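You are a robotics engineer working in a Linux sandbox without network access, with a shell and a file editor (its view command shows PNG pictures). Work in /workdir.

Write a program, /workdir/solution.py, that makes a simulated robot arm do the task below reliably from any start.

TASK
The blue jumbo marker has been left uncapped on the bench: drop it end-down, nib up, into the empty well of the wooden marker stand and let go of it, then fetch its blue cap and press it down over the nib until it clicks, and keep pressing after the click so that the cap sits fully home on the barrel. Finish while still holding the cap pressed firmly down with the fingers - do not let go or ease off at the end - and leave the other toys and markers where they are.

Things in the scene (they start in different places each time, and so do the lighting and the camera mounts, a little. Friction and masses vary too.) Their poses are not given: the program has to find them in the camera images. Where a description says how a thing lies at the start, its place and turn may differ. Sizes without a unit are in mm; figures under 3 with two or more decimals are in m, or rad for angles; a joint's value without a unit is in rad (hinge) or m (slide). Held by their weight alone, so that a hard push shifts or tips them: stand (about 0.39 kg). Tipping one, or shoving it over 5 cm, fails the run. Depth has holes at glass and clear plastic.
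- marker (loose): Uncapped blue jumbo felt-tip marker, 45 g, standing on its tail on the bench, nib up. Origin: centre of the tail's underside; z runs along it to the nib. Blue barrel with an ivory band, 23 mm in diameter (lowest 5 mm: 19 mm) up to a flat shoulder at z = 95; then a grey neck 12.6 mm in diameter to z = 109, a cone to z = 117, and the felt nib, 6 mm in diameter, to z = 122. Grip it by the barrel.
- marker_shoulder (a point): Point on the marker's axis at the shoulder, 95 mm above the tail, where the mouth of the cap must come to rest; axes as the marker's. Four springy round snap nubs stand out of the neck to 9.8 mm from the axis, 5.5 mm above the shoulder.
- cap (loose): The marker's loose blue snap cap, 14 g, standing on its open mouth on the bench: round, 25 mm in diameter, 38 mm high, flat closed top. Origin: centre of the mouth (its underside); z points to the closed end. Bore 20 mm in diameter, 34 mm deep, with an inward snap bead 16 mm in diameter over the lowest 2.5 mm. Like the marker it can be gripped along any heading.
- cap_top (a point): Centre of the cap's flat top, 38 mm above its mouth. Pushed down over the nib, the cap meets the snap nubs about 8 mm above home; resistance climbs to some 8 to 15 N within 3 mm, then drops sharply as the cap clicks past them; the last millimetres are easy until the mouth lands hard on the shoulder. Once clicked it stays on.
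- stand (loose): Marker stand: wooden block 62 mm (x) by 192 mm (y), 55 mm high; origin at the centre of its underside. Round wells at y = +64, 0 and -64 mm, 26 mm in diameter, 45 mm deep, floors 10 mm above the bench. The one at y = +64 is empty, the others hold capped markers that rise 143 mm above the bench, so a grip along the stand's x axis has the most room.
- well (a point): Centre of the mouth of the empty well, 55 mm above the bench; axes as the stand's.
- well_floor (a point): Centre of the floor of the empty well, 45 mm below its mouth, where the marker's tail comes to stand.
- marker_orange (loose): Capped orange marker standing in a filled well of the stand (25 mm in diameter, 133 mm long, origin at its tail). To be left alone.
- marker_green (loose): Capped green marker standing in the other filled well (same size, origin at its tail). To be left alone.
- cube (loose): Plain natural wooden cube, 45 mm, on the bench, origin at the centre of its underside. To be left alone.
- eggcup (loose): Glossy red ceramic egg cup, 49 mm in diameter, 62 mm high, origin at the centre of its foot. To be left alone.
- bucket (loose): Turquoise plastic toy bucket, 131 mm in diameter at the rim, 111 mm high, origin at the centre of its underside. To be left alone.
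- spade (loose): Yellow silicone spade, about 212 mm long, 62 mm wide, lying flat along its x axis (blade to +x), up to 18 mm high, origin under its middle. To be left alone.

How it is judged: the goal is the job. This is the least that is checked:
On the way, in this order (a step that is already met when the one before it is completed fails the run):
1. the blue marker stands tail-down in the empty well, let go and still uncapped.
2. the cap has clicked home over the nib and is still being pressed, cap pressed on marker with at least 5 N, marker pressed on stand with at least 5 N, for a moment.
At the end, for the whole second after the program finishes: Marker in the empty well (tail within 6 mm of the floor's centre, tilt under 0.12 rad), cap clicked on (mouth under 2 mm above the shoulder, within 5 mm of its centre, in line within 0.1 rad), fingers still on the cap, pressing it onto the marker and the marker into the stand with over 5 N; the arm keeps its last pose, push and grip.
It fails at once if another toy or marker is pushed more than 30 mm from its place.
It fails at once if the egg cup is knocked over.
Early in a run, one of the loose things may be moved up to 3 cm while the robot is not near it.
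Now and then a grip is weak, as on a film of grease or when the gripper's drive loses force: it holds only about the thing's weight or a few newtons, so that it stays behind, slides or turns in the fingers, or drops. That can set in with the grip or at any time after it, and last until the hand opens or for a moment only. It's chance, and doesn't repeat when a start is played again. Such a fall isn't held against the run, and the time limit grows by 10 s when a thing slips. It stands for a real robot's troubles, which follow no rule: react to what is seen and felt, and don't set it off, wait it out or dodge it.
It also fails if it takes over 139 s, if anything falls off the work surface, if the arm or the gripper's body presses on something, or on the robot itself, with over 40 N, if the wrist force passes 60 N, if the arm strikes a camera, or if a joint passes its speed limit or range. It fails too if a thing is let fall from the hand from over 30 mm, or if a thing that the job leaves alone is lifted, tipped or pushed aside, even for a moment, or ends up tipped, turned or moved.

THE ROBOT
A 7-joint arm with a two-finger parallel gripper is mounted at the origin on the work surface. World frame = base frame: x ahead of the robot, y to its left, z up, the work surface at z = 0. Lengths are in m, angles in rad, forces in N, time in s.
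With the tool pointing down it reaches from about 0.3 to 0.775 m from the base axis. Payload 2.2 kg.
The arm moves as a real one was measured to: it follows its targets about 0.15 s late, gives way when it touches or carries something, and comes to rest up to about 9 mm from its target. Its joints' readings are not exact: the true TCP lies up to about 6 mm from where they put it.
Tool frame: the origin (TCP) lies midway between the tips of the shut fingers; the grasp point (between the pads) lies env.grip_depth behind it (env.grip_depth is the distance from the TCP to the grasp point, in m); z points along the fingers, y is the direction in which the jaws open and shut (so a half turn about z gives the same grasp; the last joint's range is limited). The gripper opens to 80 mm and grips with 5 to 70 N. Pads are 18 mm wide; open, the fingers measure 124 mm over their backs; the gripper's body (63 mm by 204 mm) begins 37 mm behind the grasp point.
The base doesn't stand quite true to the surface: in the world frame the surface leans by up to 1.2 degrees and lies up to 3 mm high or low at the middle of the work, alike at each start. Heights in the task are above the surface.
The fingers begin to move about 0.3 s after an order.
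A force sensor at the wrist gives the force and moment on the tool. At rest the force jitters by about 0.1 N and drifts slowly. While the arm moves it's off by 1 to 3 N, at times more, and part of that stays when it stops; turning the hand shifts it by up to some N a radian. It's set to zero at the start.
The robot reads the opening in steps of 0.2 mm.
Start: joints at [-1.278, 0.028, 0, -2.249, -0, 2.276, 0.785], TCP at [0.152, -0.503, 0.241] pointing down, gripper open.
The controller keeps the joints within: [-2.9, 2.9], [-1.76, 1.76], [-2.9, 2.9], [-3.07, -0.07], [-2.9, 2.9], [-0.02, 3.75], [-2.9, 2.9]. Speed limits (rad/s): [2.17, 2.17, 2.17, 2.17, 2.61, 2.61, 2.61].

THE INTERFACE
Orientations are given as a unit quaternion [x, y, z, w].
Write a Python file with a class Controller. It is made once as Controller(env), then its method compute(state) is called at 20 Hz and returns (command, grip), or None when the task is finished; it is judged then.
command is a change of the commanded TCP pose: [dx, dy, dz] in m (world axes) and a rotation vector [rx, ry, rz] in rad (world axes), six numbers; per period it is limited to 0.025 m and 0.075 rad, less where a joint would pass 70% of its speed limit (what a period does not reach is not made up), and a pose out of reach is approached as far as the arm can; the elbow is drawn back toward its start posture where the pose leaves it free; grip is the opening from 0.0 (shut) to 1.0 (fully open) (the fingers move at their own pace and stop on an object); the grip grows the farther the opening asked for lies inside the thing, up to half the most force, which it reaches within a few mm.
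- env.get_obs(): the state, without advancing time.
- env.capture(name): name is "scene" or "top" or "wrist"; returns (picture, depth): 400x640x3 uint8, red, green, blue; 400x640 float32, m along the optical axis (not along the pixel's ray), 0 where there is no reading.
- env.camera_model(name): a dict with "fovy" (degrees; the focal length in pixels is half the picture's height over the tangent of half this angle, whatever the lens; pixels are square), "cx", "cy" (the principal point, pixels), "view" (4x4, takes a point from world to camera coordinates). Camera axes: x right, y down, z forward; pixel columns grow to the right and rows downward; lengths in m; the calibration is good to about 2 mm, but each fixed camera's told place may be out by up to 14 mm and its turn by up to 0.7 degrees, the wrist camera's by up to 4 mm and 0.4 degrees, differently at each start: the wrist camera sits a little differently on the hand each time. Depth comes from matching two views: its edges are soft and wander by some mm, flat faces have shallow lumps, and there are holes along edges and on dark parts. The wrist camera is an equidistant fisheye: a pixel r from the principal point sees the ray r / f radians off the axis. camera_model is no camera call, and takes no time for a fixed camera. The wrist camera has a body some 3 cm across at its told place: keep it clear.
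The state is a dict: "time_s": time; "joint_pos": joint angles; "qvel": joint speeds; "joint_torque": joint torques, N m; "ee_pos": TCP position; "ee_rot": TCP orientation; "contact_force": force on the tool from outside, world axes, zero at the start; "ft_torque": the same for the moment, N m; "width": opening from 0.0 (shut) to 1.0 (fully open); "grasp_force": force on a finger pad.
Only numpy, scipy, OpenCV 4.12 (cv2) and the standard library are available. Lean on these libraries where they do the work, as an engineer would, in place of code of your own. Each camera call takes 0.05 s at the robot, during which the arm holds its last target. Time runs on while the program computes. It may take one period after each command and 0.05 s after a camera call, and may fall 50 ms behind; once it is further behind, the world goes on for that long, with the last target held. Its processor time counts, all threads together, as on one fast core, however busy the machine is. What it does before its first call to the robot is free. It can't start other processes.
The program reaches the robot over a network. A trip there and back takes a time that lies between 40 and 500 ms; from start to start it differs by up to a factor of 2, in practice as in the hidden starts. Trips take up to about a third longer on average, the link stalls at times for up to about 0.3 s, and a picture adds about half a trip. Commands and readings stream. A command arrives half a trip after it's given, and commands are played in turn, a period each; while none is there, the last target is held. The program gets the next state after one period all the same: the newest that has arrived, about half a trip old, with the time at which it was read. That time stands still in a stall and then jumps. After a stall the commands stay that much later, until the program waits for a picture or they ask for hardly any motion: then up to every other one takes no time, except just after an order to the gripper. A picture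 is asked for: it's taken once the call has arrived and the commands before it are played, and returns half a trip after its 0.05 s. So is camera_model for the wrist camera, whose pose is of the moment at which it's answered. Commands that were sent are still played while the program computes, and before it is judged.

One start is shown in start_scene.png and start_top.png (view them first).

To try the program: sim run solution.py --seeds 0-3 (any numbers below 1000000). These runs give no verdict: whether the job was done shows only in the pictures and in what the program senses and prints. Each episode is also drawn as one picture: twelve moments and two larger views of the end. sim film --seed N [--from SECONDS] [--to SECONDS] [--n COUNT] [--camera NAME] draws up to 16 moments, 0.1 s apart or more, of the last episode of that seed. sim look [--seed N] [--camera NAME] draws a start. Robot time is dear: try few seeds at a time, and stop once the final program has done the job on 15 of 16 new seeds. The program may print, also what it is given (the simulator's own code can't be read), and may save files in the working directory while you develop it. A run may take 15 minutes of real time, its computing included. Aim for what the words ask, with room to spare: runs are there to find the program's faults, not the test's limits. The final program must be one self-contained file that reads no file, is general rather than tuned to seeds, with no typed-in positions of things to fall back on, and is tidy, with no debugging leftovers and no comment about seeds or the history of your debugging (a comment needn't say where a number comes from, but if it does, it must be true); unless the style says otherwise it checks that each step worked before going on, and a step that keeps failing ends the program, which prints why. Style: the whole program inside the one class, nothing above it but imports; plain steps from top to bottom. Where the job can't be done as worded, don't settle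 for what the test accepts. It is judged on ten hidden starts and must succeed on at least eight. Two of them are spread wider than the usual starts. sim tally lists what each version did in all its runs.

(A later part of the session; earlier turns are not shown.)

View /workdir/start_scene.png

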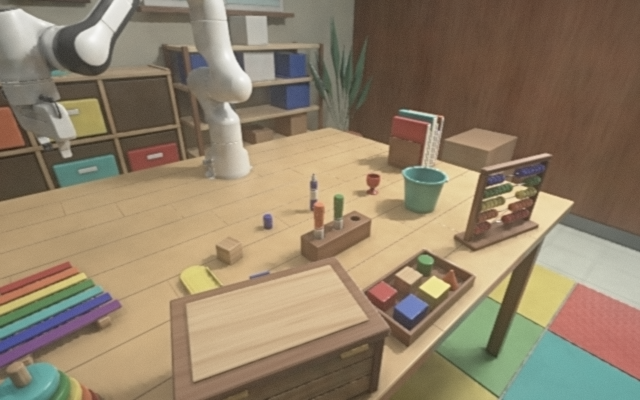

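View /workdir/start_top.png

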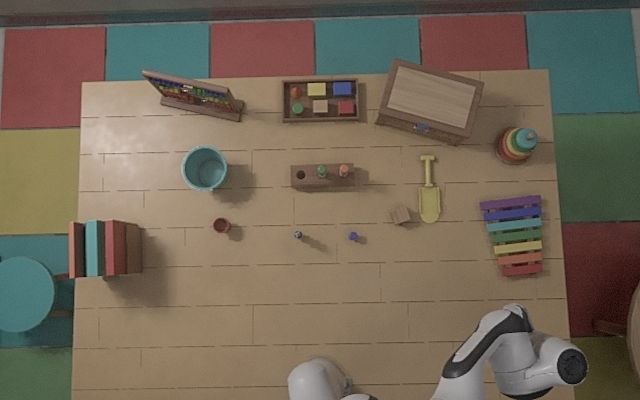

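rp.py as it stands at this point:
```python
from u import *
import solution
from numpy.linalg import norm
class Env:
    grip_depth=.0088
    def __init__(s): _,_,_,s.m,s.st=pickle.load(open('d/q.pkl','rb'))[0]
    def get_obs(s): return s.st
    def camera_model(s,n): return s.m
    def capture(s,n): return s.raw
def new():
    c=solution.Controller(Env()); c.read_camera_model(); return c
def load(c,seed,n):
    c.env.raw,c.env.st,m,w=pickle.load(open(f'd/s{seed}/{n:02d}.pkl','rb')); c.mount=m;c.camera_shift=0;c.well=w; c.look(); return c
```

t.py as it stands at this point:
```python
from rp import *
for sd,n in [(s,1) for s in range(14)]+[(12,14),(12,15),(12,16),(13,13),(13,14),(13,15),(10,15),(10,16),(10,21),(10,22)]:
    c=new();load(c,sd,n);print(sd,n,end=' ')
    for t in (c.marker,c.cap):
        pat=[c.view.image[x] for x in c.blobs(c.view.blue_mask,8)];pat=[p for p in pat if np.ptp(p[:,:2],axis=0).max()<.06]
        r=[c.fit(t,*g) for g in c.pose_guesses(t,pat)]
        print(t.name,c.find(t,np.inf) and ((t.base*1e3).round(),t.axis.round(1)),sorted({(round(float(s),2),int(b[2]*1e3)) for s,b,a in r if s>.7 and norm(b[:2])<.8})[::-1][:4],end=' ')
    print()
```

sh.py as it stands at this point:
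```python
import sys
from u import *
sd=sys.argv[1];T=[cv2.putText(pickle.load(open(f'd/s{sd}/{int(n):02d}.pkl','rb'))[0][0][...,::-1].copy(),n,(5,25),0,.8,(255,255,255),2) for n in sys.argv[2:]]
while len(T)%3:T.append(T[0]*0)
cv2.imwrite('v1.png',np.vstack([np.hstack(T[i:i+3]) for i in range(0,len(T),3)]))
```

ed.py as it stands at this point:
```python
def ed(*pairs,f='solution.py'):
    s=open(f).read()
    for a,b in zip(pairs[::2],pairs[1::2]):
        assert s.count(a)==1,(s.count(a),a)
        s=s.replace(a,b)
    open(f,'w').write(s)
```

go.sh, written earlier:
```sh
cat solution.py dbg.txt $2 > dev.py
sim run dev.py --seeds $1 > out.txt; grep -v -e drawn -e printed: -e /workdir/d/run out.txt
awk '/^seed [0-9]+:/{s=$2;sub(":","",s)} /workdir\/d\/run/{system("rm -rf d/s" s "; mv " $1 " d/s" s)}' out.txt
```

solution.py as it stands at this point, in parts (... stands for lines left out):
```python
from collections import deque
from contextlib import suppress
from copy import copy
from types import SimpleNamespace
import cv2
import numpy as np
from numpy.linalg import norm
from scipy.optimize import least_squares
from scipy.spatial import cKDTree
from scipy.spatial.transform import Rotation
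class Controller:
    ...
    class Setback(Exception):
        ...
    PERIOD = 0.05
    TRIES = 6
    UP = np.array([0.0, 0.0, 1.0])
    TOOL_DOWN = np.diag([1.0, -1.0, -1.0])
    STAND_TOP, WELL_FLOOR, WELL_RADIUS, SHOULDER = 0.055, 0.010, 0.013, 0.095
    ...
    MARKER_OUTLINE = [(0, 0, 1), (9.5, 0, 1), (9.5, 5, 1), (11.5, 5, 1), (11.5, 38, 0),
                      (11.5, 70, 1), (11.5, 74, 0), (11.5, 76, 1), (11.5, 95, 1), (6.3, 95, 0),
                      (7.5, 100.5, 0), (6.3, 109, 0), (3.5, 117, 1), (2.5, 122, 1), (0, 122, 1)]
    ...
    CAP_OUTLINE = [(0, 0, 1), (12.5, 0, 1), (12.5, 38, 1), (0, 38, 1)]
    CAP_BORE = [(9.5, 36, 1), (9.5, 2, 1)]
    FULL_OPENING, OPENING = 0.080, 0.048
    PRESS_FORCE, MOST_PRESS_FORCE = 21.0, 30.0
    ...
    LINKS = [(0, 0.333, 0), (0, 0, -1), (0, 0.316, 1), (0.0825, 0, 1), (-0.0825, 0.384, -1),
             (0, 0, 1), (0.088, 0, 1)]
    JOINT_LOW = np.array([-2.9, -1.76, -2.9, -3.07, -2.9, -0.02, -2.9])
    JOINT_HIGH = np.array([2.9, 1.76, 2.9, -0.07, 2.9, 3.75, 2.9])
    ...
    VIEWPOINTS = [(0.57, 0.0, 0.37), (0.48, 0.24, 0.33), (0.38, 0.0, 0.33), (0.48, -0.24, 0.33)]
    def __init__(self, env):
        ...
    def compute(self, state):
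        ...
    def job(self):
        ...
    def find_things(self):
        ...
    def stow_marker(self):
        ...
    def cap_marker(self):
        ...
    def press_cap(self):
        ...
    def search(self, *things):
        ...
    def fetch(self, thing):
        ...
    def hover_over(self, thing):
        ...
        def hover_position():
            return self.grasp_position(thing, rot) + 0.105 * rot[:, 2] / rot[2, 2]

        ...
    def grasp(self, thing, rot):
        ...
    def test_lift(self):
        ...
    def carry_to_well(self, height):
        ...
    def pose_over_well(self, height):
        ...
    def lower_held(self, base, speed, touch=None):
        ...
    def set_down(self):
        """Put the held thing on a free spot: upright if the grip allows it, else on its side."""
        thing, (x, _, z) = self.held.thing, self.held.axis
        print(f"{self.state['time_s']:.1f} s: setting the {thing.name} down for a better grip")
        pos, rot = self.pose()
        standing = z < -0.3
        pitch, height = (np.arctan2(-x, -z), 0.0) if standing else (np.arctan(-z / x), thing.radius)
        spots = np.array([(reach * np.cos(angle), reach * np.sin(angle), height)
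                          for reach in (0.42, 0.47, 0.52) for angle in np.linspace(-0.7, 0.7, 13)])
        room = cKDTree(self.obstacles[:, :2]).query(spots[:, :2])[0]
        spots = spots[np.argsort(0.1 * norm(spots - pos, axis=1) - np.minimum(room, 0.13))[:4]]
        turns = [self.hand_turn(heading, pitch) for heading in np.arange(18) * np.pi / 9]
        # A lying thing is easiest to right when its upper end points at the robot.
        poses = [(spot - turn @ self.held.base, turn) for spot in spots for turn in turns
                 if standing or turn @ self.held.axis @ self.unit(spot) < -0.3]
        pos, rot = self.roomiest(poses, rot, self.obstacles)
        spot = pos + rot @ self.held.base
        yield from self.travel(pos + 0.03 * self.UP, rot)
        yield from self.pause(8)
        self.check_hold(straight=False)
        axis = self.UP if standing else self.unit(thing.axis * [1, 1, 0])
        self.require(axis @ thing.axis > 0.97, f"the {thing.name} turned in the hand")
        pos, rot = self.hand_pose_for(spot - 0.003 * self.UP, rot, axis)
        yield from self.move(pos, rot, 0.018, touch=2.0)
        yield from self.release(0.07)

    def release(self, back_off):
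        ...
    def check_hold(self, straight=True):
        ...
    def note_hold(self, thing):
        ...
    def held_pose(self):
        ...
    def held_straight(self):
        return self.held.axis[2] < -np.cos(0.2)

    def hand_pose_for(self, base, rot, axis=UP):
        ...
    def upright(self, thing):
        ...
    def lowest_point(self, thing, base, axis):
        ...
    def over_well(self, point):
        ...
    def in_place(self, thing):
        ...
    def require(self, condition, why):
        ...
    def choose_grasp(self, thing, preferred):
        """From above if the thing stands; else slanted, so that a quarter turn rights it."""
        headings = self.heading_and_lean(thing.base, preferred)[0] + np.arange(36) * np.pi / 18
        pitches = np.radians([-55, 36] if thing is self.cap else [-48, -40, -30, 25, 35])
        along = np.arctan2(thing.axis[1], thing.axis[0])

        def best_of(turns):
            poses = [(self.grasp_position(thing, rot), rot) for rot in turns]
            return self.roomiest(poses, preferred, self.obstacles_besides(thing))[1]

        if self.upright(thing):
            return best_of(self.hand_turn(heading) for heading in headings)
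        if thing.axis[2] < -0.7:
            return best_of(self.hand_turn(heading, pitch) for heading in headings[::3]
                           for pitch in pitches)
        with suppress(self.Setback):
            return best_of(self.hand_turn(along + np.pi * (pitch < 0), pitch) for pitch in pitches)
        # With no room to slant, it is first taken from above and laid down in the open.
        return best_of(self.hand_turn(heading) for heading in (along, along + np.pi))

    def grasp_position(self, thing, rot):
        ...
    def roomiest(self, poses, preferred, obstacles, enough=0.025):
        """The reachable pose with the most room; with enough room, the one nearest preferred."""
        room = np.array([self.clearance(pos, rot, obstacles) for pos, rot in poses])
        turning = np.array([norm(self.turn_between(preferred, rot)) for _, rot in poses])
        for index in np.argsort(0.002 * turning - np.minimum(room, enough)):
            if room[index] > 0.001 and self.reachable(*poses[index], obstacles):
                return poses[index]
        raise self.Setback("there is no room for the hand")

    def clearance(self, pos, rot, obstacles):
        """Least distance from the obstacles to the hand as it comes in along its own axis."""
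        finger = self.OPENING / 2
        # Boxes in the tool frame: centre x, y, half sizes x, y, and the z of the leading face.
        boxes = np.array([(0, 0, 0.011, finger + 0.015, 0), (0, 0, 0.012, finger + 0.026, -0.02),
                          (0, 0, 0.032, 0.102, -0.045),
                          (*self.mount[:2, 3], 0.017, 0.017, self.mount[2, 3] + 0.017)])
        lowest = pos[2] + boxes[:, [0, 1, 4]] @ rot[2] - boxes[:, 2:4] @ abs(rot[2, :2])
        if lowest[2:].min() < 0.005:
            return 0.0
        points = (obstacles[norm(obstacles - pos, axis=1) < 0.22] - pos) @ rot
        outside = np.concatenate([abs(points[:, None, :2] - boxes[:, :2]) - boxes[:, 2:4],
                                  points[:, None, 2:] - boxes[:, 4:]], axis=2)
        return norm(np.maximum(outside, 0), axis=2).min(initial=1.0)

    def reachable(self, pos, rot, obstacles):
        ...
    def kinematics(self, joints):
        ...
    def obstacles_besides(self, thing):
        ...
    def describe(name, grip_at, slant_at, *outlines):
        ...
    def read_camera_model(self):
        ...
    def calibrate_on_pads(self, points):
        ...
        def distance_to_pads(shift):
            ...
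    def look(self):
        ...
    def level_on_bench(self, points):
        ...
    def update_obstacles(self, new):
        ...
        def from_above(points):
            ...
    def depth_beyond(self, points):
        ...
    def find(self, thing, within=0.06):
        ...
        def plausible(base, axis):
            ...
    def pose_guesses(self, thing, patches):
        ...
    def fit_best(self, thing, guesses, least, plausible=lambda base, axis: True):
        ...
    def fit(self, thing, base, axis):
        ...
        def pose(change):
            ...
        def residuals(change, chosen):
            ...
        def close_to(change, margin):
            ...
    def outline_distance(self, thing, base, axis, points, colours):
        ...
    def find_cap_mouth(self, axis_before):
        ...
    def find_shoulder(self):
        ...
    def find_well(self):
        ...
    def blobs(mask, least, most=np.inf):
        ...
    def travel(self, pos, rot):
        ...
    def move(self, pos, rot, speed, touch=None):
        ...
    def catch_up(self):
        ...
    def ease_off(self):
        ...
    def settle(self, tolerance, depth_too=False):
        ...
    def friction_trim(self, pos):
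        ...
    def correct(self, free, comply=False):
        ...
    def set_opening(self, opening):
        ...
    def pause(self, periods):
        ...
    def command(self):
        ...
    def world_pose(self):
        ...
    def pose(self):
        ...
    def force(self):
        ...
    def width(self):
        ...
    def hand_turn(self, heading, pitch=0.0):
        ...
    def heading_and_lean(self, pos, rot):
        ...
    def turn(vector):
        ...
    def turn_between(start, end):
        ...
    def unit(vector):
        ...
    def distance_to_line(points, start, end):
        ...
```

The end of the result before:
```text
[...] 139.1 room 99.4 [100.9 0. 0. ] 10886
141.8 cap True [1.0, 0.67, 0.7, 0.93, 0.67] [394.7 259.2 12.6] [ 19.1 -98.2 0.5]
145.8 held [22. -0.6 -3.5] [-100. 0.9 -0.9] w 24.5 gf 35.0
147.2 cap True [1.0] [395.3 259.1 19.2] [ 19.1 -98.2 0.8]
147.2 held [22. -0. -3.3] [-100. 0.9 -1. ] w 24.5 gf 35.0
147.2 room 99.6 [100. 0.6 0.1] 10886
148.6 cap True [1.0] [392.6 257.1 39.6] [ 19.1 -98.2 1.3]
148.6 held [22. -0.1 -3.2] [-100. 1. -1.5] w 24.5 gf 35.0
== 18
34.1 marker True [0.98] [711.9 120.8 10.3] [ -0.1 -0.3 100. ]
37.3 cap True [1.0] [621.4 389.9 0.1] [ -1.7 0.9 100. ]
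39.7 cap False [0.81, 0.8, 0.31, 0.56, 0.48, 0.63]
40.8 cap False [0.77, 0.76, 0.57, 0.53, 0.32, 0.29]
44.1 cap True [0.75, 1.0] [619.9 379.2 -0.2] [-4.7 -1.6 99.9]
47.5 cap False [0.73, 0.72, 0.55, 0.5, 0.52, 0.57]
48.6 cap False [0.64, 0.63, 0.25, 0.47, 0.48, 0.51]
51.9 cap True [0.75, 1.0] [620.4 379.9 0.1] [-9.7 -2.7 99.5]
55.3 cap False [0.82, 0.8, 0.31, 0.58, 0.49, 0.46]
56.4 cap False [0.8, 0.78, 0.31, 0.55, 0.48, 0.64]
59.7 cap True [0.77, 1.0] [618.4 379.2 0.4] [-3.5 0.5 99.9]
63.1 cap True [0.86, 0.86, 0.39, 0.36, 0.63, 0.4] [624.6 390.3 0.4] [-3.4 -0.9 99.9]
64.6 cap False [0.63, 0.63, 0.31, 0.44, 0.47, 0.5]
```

```bash
cd /workdir; grep look d/s18/log | sed -n 7,14p; cat > t.py <<'E'
from rp import *
c=new();c.obstacles=np.array([[2,2,0.]])
for r in (.36,.42,.5,.6,.68):
  for p in (-55,36):
    out=''
    for a in range(0,360,15):
        al=np.radians(a);c.cap.base=np.array([r,0,.0125]);c.cap.axis=np.array([np.cos(al),np.sin(al),0])
        rot=c.hand_turn(al+np.pi*(p<0),np.radians(p));pos=c.grasp_position(c.cap,rot)
        out+='c' if c.clearance(pos,rot,c.obstacles)==0 else '#' if c.reachable(pos,rot,c.obstacles) else '.'
    print(r,p,out)
c=new();ims=[]
for n in range(1,12):
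    load(c,18,n)
    if n in(1,9,10,11):
        if not c.find(c.cap,np.inf): continue
        o=c.obstacles;o=(o[np.argsort(o[:,2])]-c.cap.base*[1,1,0])*1e3;col=cv2.applyColorMap(np.clip(o[:,2]*1.7,0,255).astype(np.uint8)[None],cv2.COLORMAP_TURBO)[0][:,::-1]
        ims.append(cv2.erode(plot(-o[:,1],-o[:,0],col,(-130,90),(-190,60),3,10),None))
        ob=c.obstacles_besides(c.cap)
        print(n,[round(1e3*c.clearance(c.grasp_position(c.cap,c.hand_turn(h)),c.hand_turn(h),ob)) for h in np.radians(np.arange(0,360,10))])
cv2.imwrite('v0.png',np.hstack(ims))
E
python3 t.py; python3 sh.py 18 1 10 11
```

View /workdir/v0.png

View /workdir/v1.png

```text
27.4 look 7 tcp [713.1 121.7 148.2] lag 11 q [ 0.2  0.7  0.  -1.5 -0.1  2.2 -0.3]
34.1 look 8 tcp [714.7 120.3 157.5] lag 11 q [ 0.2  0.7  0.  -1.5 -0.   2.2 -0.3]
37.3 look 9 tcp [603.4 384.2 118.6] lag 11 q [ 0.5  0.7  0.  -1.6 -0.   2.3  0.1]
39.7 look 10 tcp [619.9 387.5 126.4] lag 11 q [ 0.6  0.7  0.  -1.5 -0.   2.3  0.1]
40.8 look 11 tcp [619.9 387.3 126.7] lag 11 q [ 0.6  0.7  0.  -1.5 -0.   2.3  0.1]
44.1 look 12 tcp [570.2  -8.7 366.8] lag 11 q [ 0.3 -0.1 -0.2 -2.2 -0.1  2.3  0.8]
47.5 look 13 tcp [619.9 379.7 120.4] lag 11 q [ 0.5  0.7  0.1 -1.5 -0.1  2.3  0.2]
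48.6 look 14 tcp [619.9 379.6 120.3] lag 11 q [ 0.5  0.7  0.1 -1.5 -0.1  2.3  0.2]
0.36 -55 ####.........###########
0.36 36 ###########....#########
0.42 -55 ####.........###########
0.42 36 ############...#########
0.5 -55 ####.........###########
0.5 36 ############...#########
0.6 -55 .............#########..
0.6 36 ############...#########
0.68 -55 .............#######....
0.68 36 ...##########..#######..
1 [0, 0, 4, 8, 3, 0, 0, 0, 0, 0, 0, 0, 0, 0, 0, 0, 0, 0, 4, 9, 10, 8, 3, 0, 0, 0, 0, 0, 0, 0, 0, 0, 0, 0, 0, 0]
9 [0, 0, 0, 0, 0, 0, 0, 0, 0, 0, 0, 0, 0, 0, 0, 0, 0, 0, 0, 0, 0, 0, 0, 0, 0, 0, 0, 0, 0, 0, 0, 0, 0, 0, 0, 0]
```

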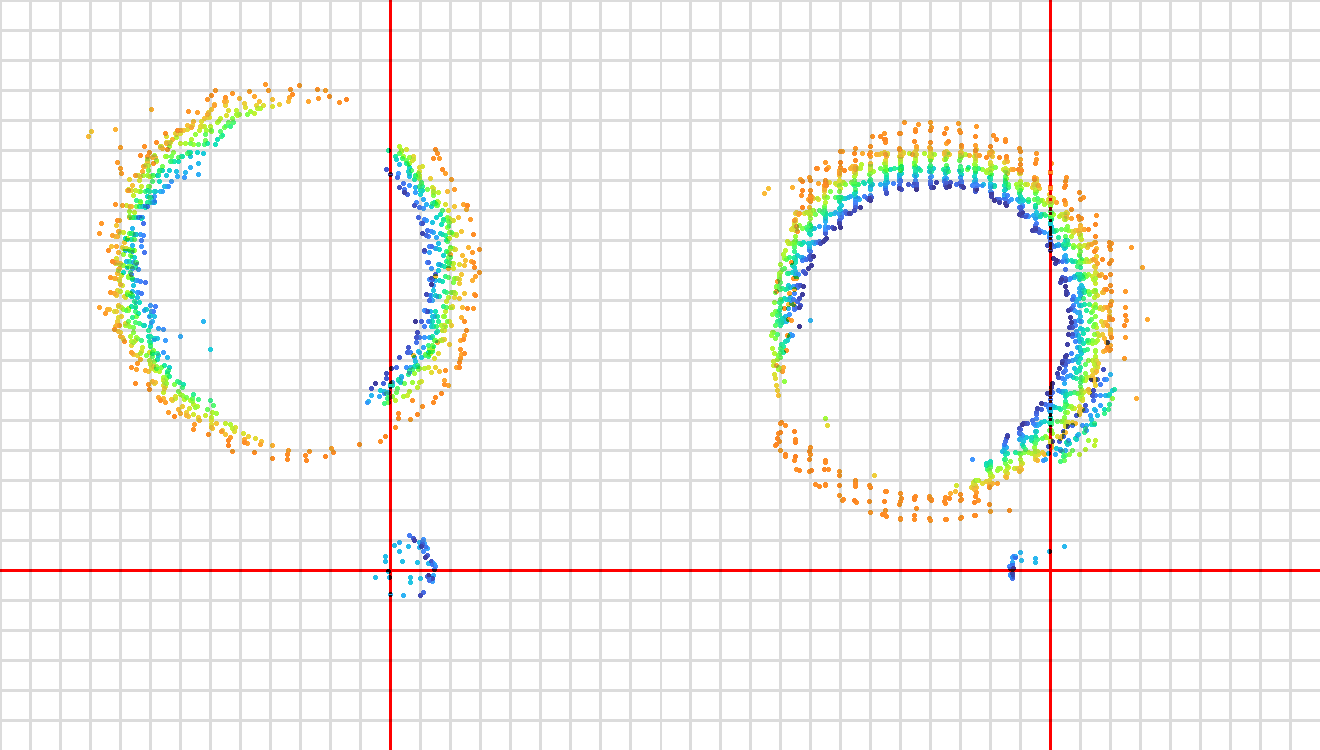

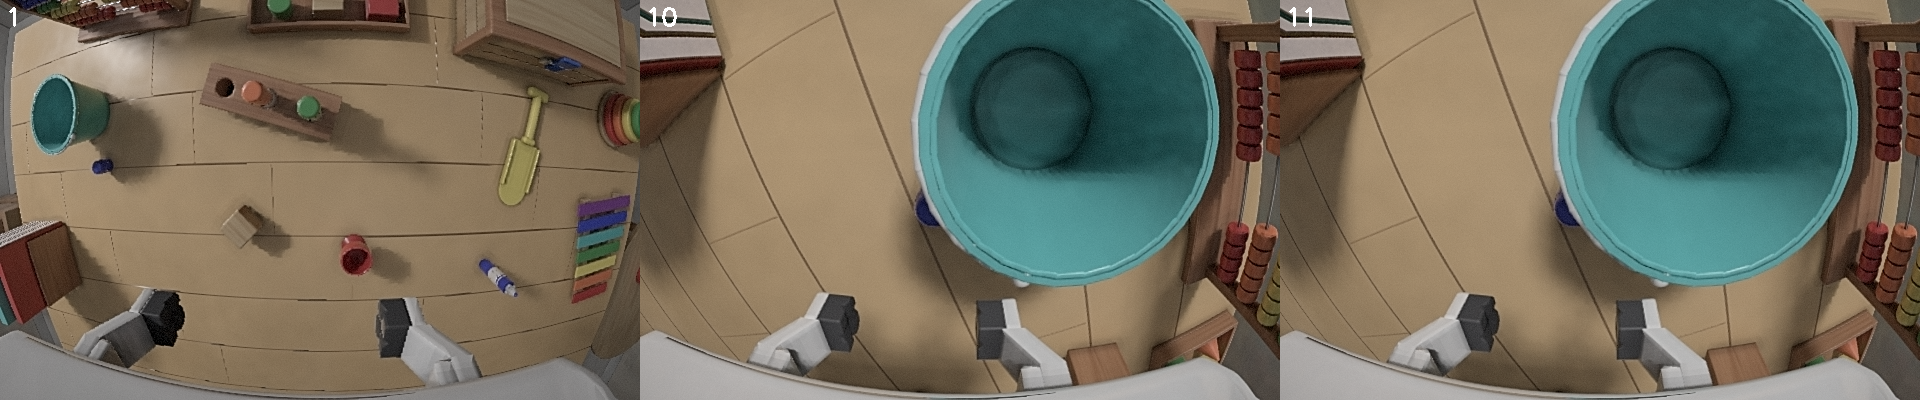

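```bash
cd /workdir; python3 - <<'E'
from ed import ed
ed("""            return best_of(self.hand_turn(heading) for heading in headings)
""","""            return best_of(self.hand_turn(heading, pitch) for heading in headings
                           for pitch in (0.0, 0.18, 0.35))
""",
"From above if the thing stands; else slanted, so that a quarter turn rights it.",
"""The hand's turn for gripping the thing.

        A standing thing is taken from above, leaning away from tall neighbours if need be.
        A fallen one is taken at a slant, so that a quarter turn of the hand rights it.
        """,
"""        for index in np.argsort(0.002 * turning - np.minimum(room, enough)):
""","""        leaning = np.array([norm(rot[:2, 2]) for _, rot in poses])
        for index in np.argsort(0.002 * turning + 0.025 * leaning - np.minimum(room, enough)):
""",
"""        # Boxes in the tool frame: centre x, y, half sizes x, y, and the z of the leading face.
""","""        # Fingertips, fingers, body, line of sight and camera, as boxes in the tool frame:
        # centre x, y, half sizes x, y, and the z of the leading face.
""",
"(0, 0, 0.032, 0.102, -0.045),","(0, 0, 0.032, 0.102, -0.045), (0.05, 0.01, 0.015, 0.01, -0.06),",
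"-np.cos(0.2)","-np.cos(0.45)",
"""            return self.grasp_position(thing, rot) + 0.105 * rot[:, 2] / rot[2, 2]
""","""            grasp, others = self.grasp_position(thing, rot), self.obstacles_besides(thing)
            top = others[norm(others[:, :2] - grasp[:2], axis=1) < 0.08, 2].max(initial=0.0)
            return grasp + max(0.105, top + 0.03 - grasp[2]) * rot[:, 2] / rot[2, 2]
""",
"""        # A lying thing is easiest to right when its upper end points at the robot.
""","""        # The last joint cannot turn far enough to right a thing that points at the robot.
""","self.unit(spot) < -0.3]","self.unit(spot) > -0.2]")
E
bash go.sh 12-13 dc.txt;  bash go.sh 17-18 weak.txt;  for s in 17 18; do echo == $s; awk '$1>30' d/s$s/log | grep -v look| tr -s ' '| cut -c1-130; done
```

```text
seed 12: ran (124.57 s, 1.67 s of it while the program computed)
  peaks (forces smoothed over 0.04 s; joint_speed as a share of its limit): {'wrist_N': 23.7, 'joint_speed': 0.6}
    47.5 s, cap_marker: the cap slipped out of the fingers
    59.5 s: setting the cap down for a better grip
    85.4 s: setting the cap down for a better grip
    Done: the cap is home and held down with 24 N.
seed 13: ran (114.42 s, 1.58 s of it while the program computed)
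  peaks (forces smoothed over 0.04 s; joint_speed as a share of its limit): {'wrist_N': 23.25, 'joint_speed': 0.7}
    30.6 s, stow_marker: the marker caught on the rim of the well
    59.3 s, cap_marker: the cap slipped out of the fingers
    73.5 s: setting the cap down for a better grip
    Done: the cap is home and held down with 23 N.
2 run
seed 17: ran (77.78 s, 0.97 s of it while the program computed)
  peaks (forces smoothed over 0.04 s; joint_speed as a share of its limit): {'wrist_N': 24.51, 'joint_speed': 0.59}
    63.2 s, cap_marker: the cap slid in the fingers
    Done: the cap is home and held down with 24 N.
seed 18: ran (80.5 s, 1.73 s of it while the program computed)
  peaks (forces smoothed over 0.04 s; joint_speed as a share of its limit): {'wrist_N': 20.6, 'joint_speed': 0.71}
    38.9 s, cap_marker: there is no room for the hand
    43.0 s, cap_marker: there is no room for the hand
    Done: the cap is home and held down with 21 N.
2 run
== 17
35.6 marker True [0.98] [619.1 56.6 10.3] [ -0.2 -0.3 100. ]
35.6 room 5.6 [83.3 0. 0. ] 10339
38.6 cap True [1.0] [438.9 -19.5 0.3] [ -0.7 1.6 100. ]
38.6 room 25.8 [93.3 0. 0. ] 10652
42.2 cap True [1.0] [440.9 -8.2 0. ] [ 1.7 -1. 100. ]
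46.3 held [ 0.7 -1.2 21.6] [ -1.6 1.5 -100. ] w 24.3 gf 35.0
47.8 cap True [0.99] [442.5 -8. 7. ] [ 0.9 -0. 100. ]
47.8 held [ 0.9 0.3 21.6] [ -0.7 0.4 -100. ] w 24.3 gf 35.0
47.8 room 70.9 [103.3 0. 0. ] 10473
51.6 cap True [1.0] [619.1 55.6 178.7] [ -0.9 -2.8 100. ]
51.6 held [ 1.1 0.3 21.6] [ -1.9 0.2 -100. ] w 24.3 gf 35.0
51.6 room 36.8 [103.3 0. 0. ] 10179
51.6 marker True [0.96] [620.1 55.5 10.3] [ 0. -0.3 100. ]
54.2 cap True [1.0] [620.5 55.1 143.9] [ 0.9 -1.7 100. ]
54.2 held [ 0.9 0.1 21.6] [ -0.9 0.4 -100. ] w 24.3 gf 35.0
54.2 marker True [0.97] [619.7 56.3 10.4] [ 0.4 -0.8 100. ]
63.2 room 36.9 [103.3 0. 0. ] 10310
65.0 cap True [1.0] [620.1 54.7 105.3] [ 0.8 -1.9 100. ]
65.0 room 36.0 [103.3 0. 0. ] 10003
68.2 cap True [1.0] [618.7 55.6 105.4] [ -0.2 -0.6 100. ]
71.0 held [ 0.3 0.3 20.4] [ -0.2 -0.5 -100. ] w 24.3 gf 35.0
71.7 cap True [1.0] [618.4 56.4 105.5] [ 0.9 -1.1 100. ]
71.7 held [ 1.1 0.2 20.2] [ -1. 0.5 -100. ] w 24.3 gf 35.0
76.2 cap True [1.0] [620.9 56.9 105.4] [ -1.3 -1.1 100. ]
== 18
34.4 marker True [0.96] [712.4 120.8 10.1] [ -0.9 -0. 100. ]
34.4 room 31.0 [182.9 1. -20. ] 10720
38.9 cap True [1.0] [617.2 392.7 0.3] [ -0.7 2.9 100. ]
43.0 cap True [0.99] [621.4 390. -0.1] [ 3. 0.7 100. ]
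44.6 cap True [0.99] [623.4 389.2 0.1] [ 0.1 0.2 100. ]
44.6 room 19.9 [192.9 8. -35.1] 12584
49.4 cap True [1.0, 1.0, 0.86, 0.74, 0.75, 0.8] [610.8 392.3 38.1] [ -1.1 -0. -100. ]
49.4 room 25.6 [192.9 4.5 -19.6] 12667
55.6 cap True [1.0] [614.7 391.2 0. ] [ 0.7 0.4 100. ]
59.5 held [11.3 -0.5 18.8] [-35.5 0.5 -93.5] w 24.5 gf 35.0
60.9 cap True [1.0] [607.4 386.3 2.8] [-5.5 0.5 99.8]
60.9 held [11.3 0.1 18.9] [-34.8 -0.2 -93.7] w 24.5 gf 35.0
60.9 room 72.1 [ 72.9 -19.4 6.1] 12372
66.3 cap True [1.0] [701.9 116.8 175.3] [ 1.2 5.3 99.9]
66.3 held [11.3 0.2 18.9] [-35.1 -0.7 -93.6] w 24.5 gf 35.0
66.3 room 37.5 [ 72.9 -19.5 6.5] 12225
66.3 marker True [0.97] [712.2 121.6 10.1] [ -0. -0.9 100. ]
70.7 cap True [1.0] [713.9 118.9 136.9] [ 1. 1.8 100. ]
70.7 held [11.1 0. 18.9] [-34.8 0.2 -93.7] w 24.5 gf 35.0
70.7 marker True [0.84, 0.56, 0.56, 0.55, 0.79, 0.61] [710.3 121.6 10.2] [ -0.2 -0. 100. ]
79.0 cap True [1.0] [711.4 122.1 105. ] [ 0.9 -0.7 100. ]
```

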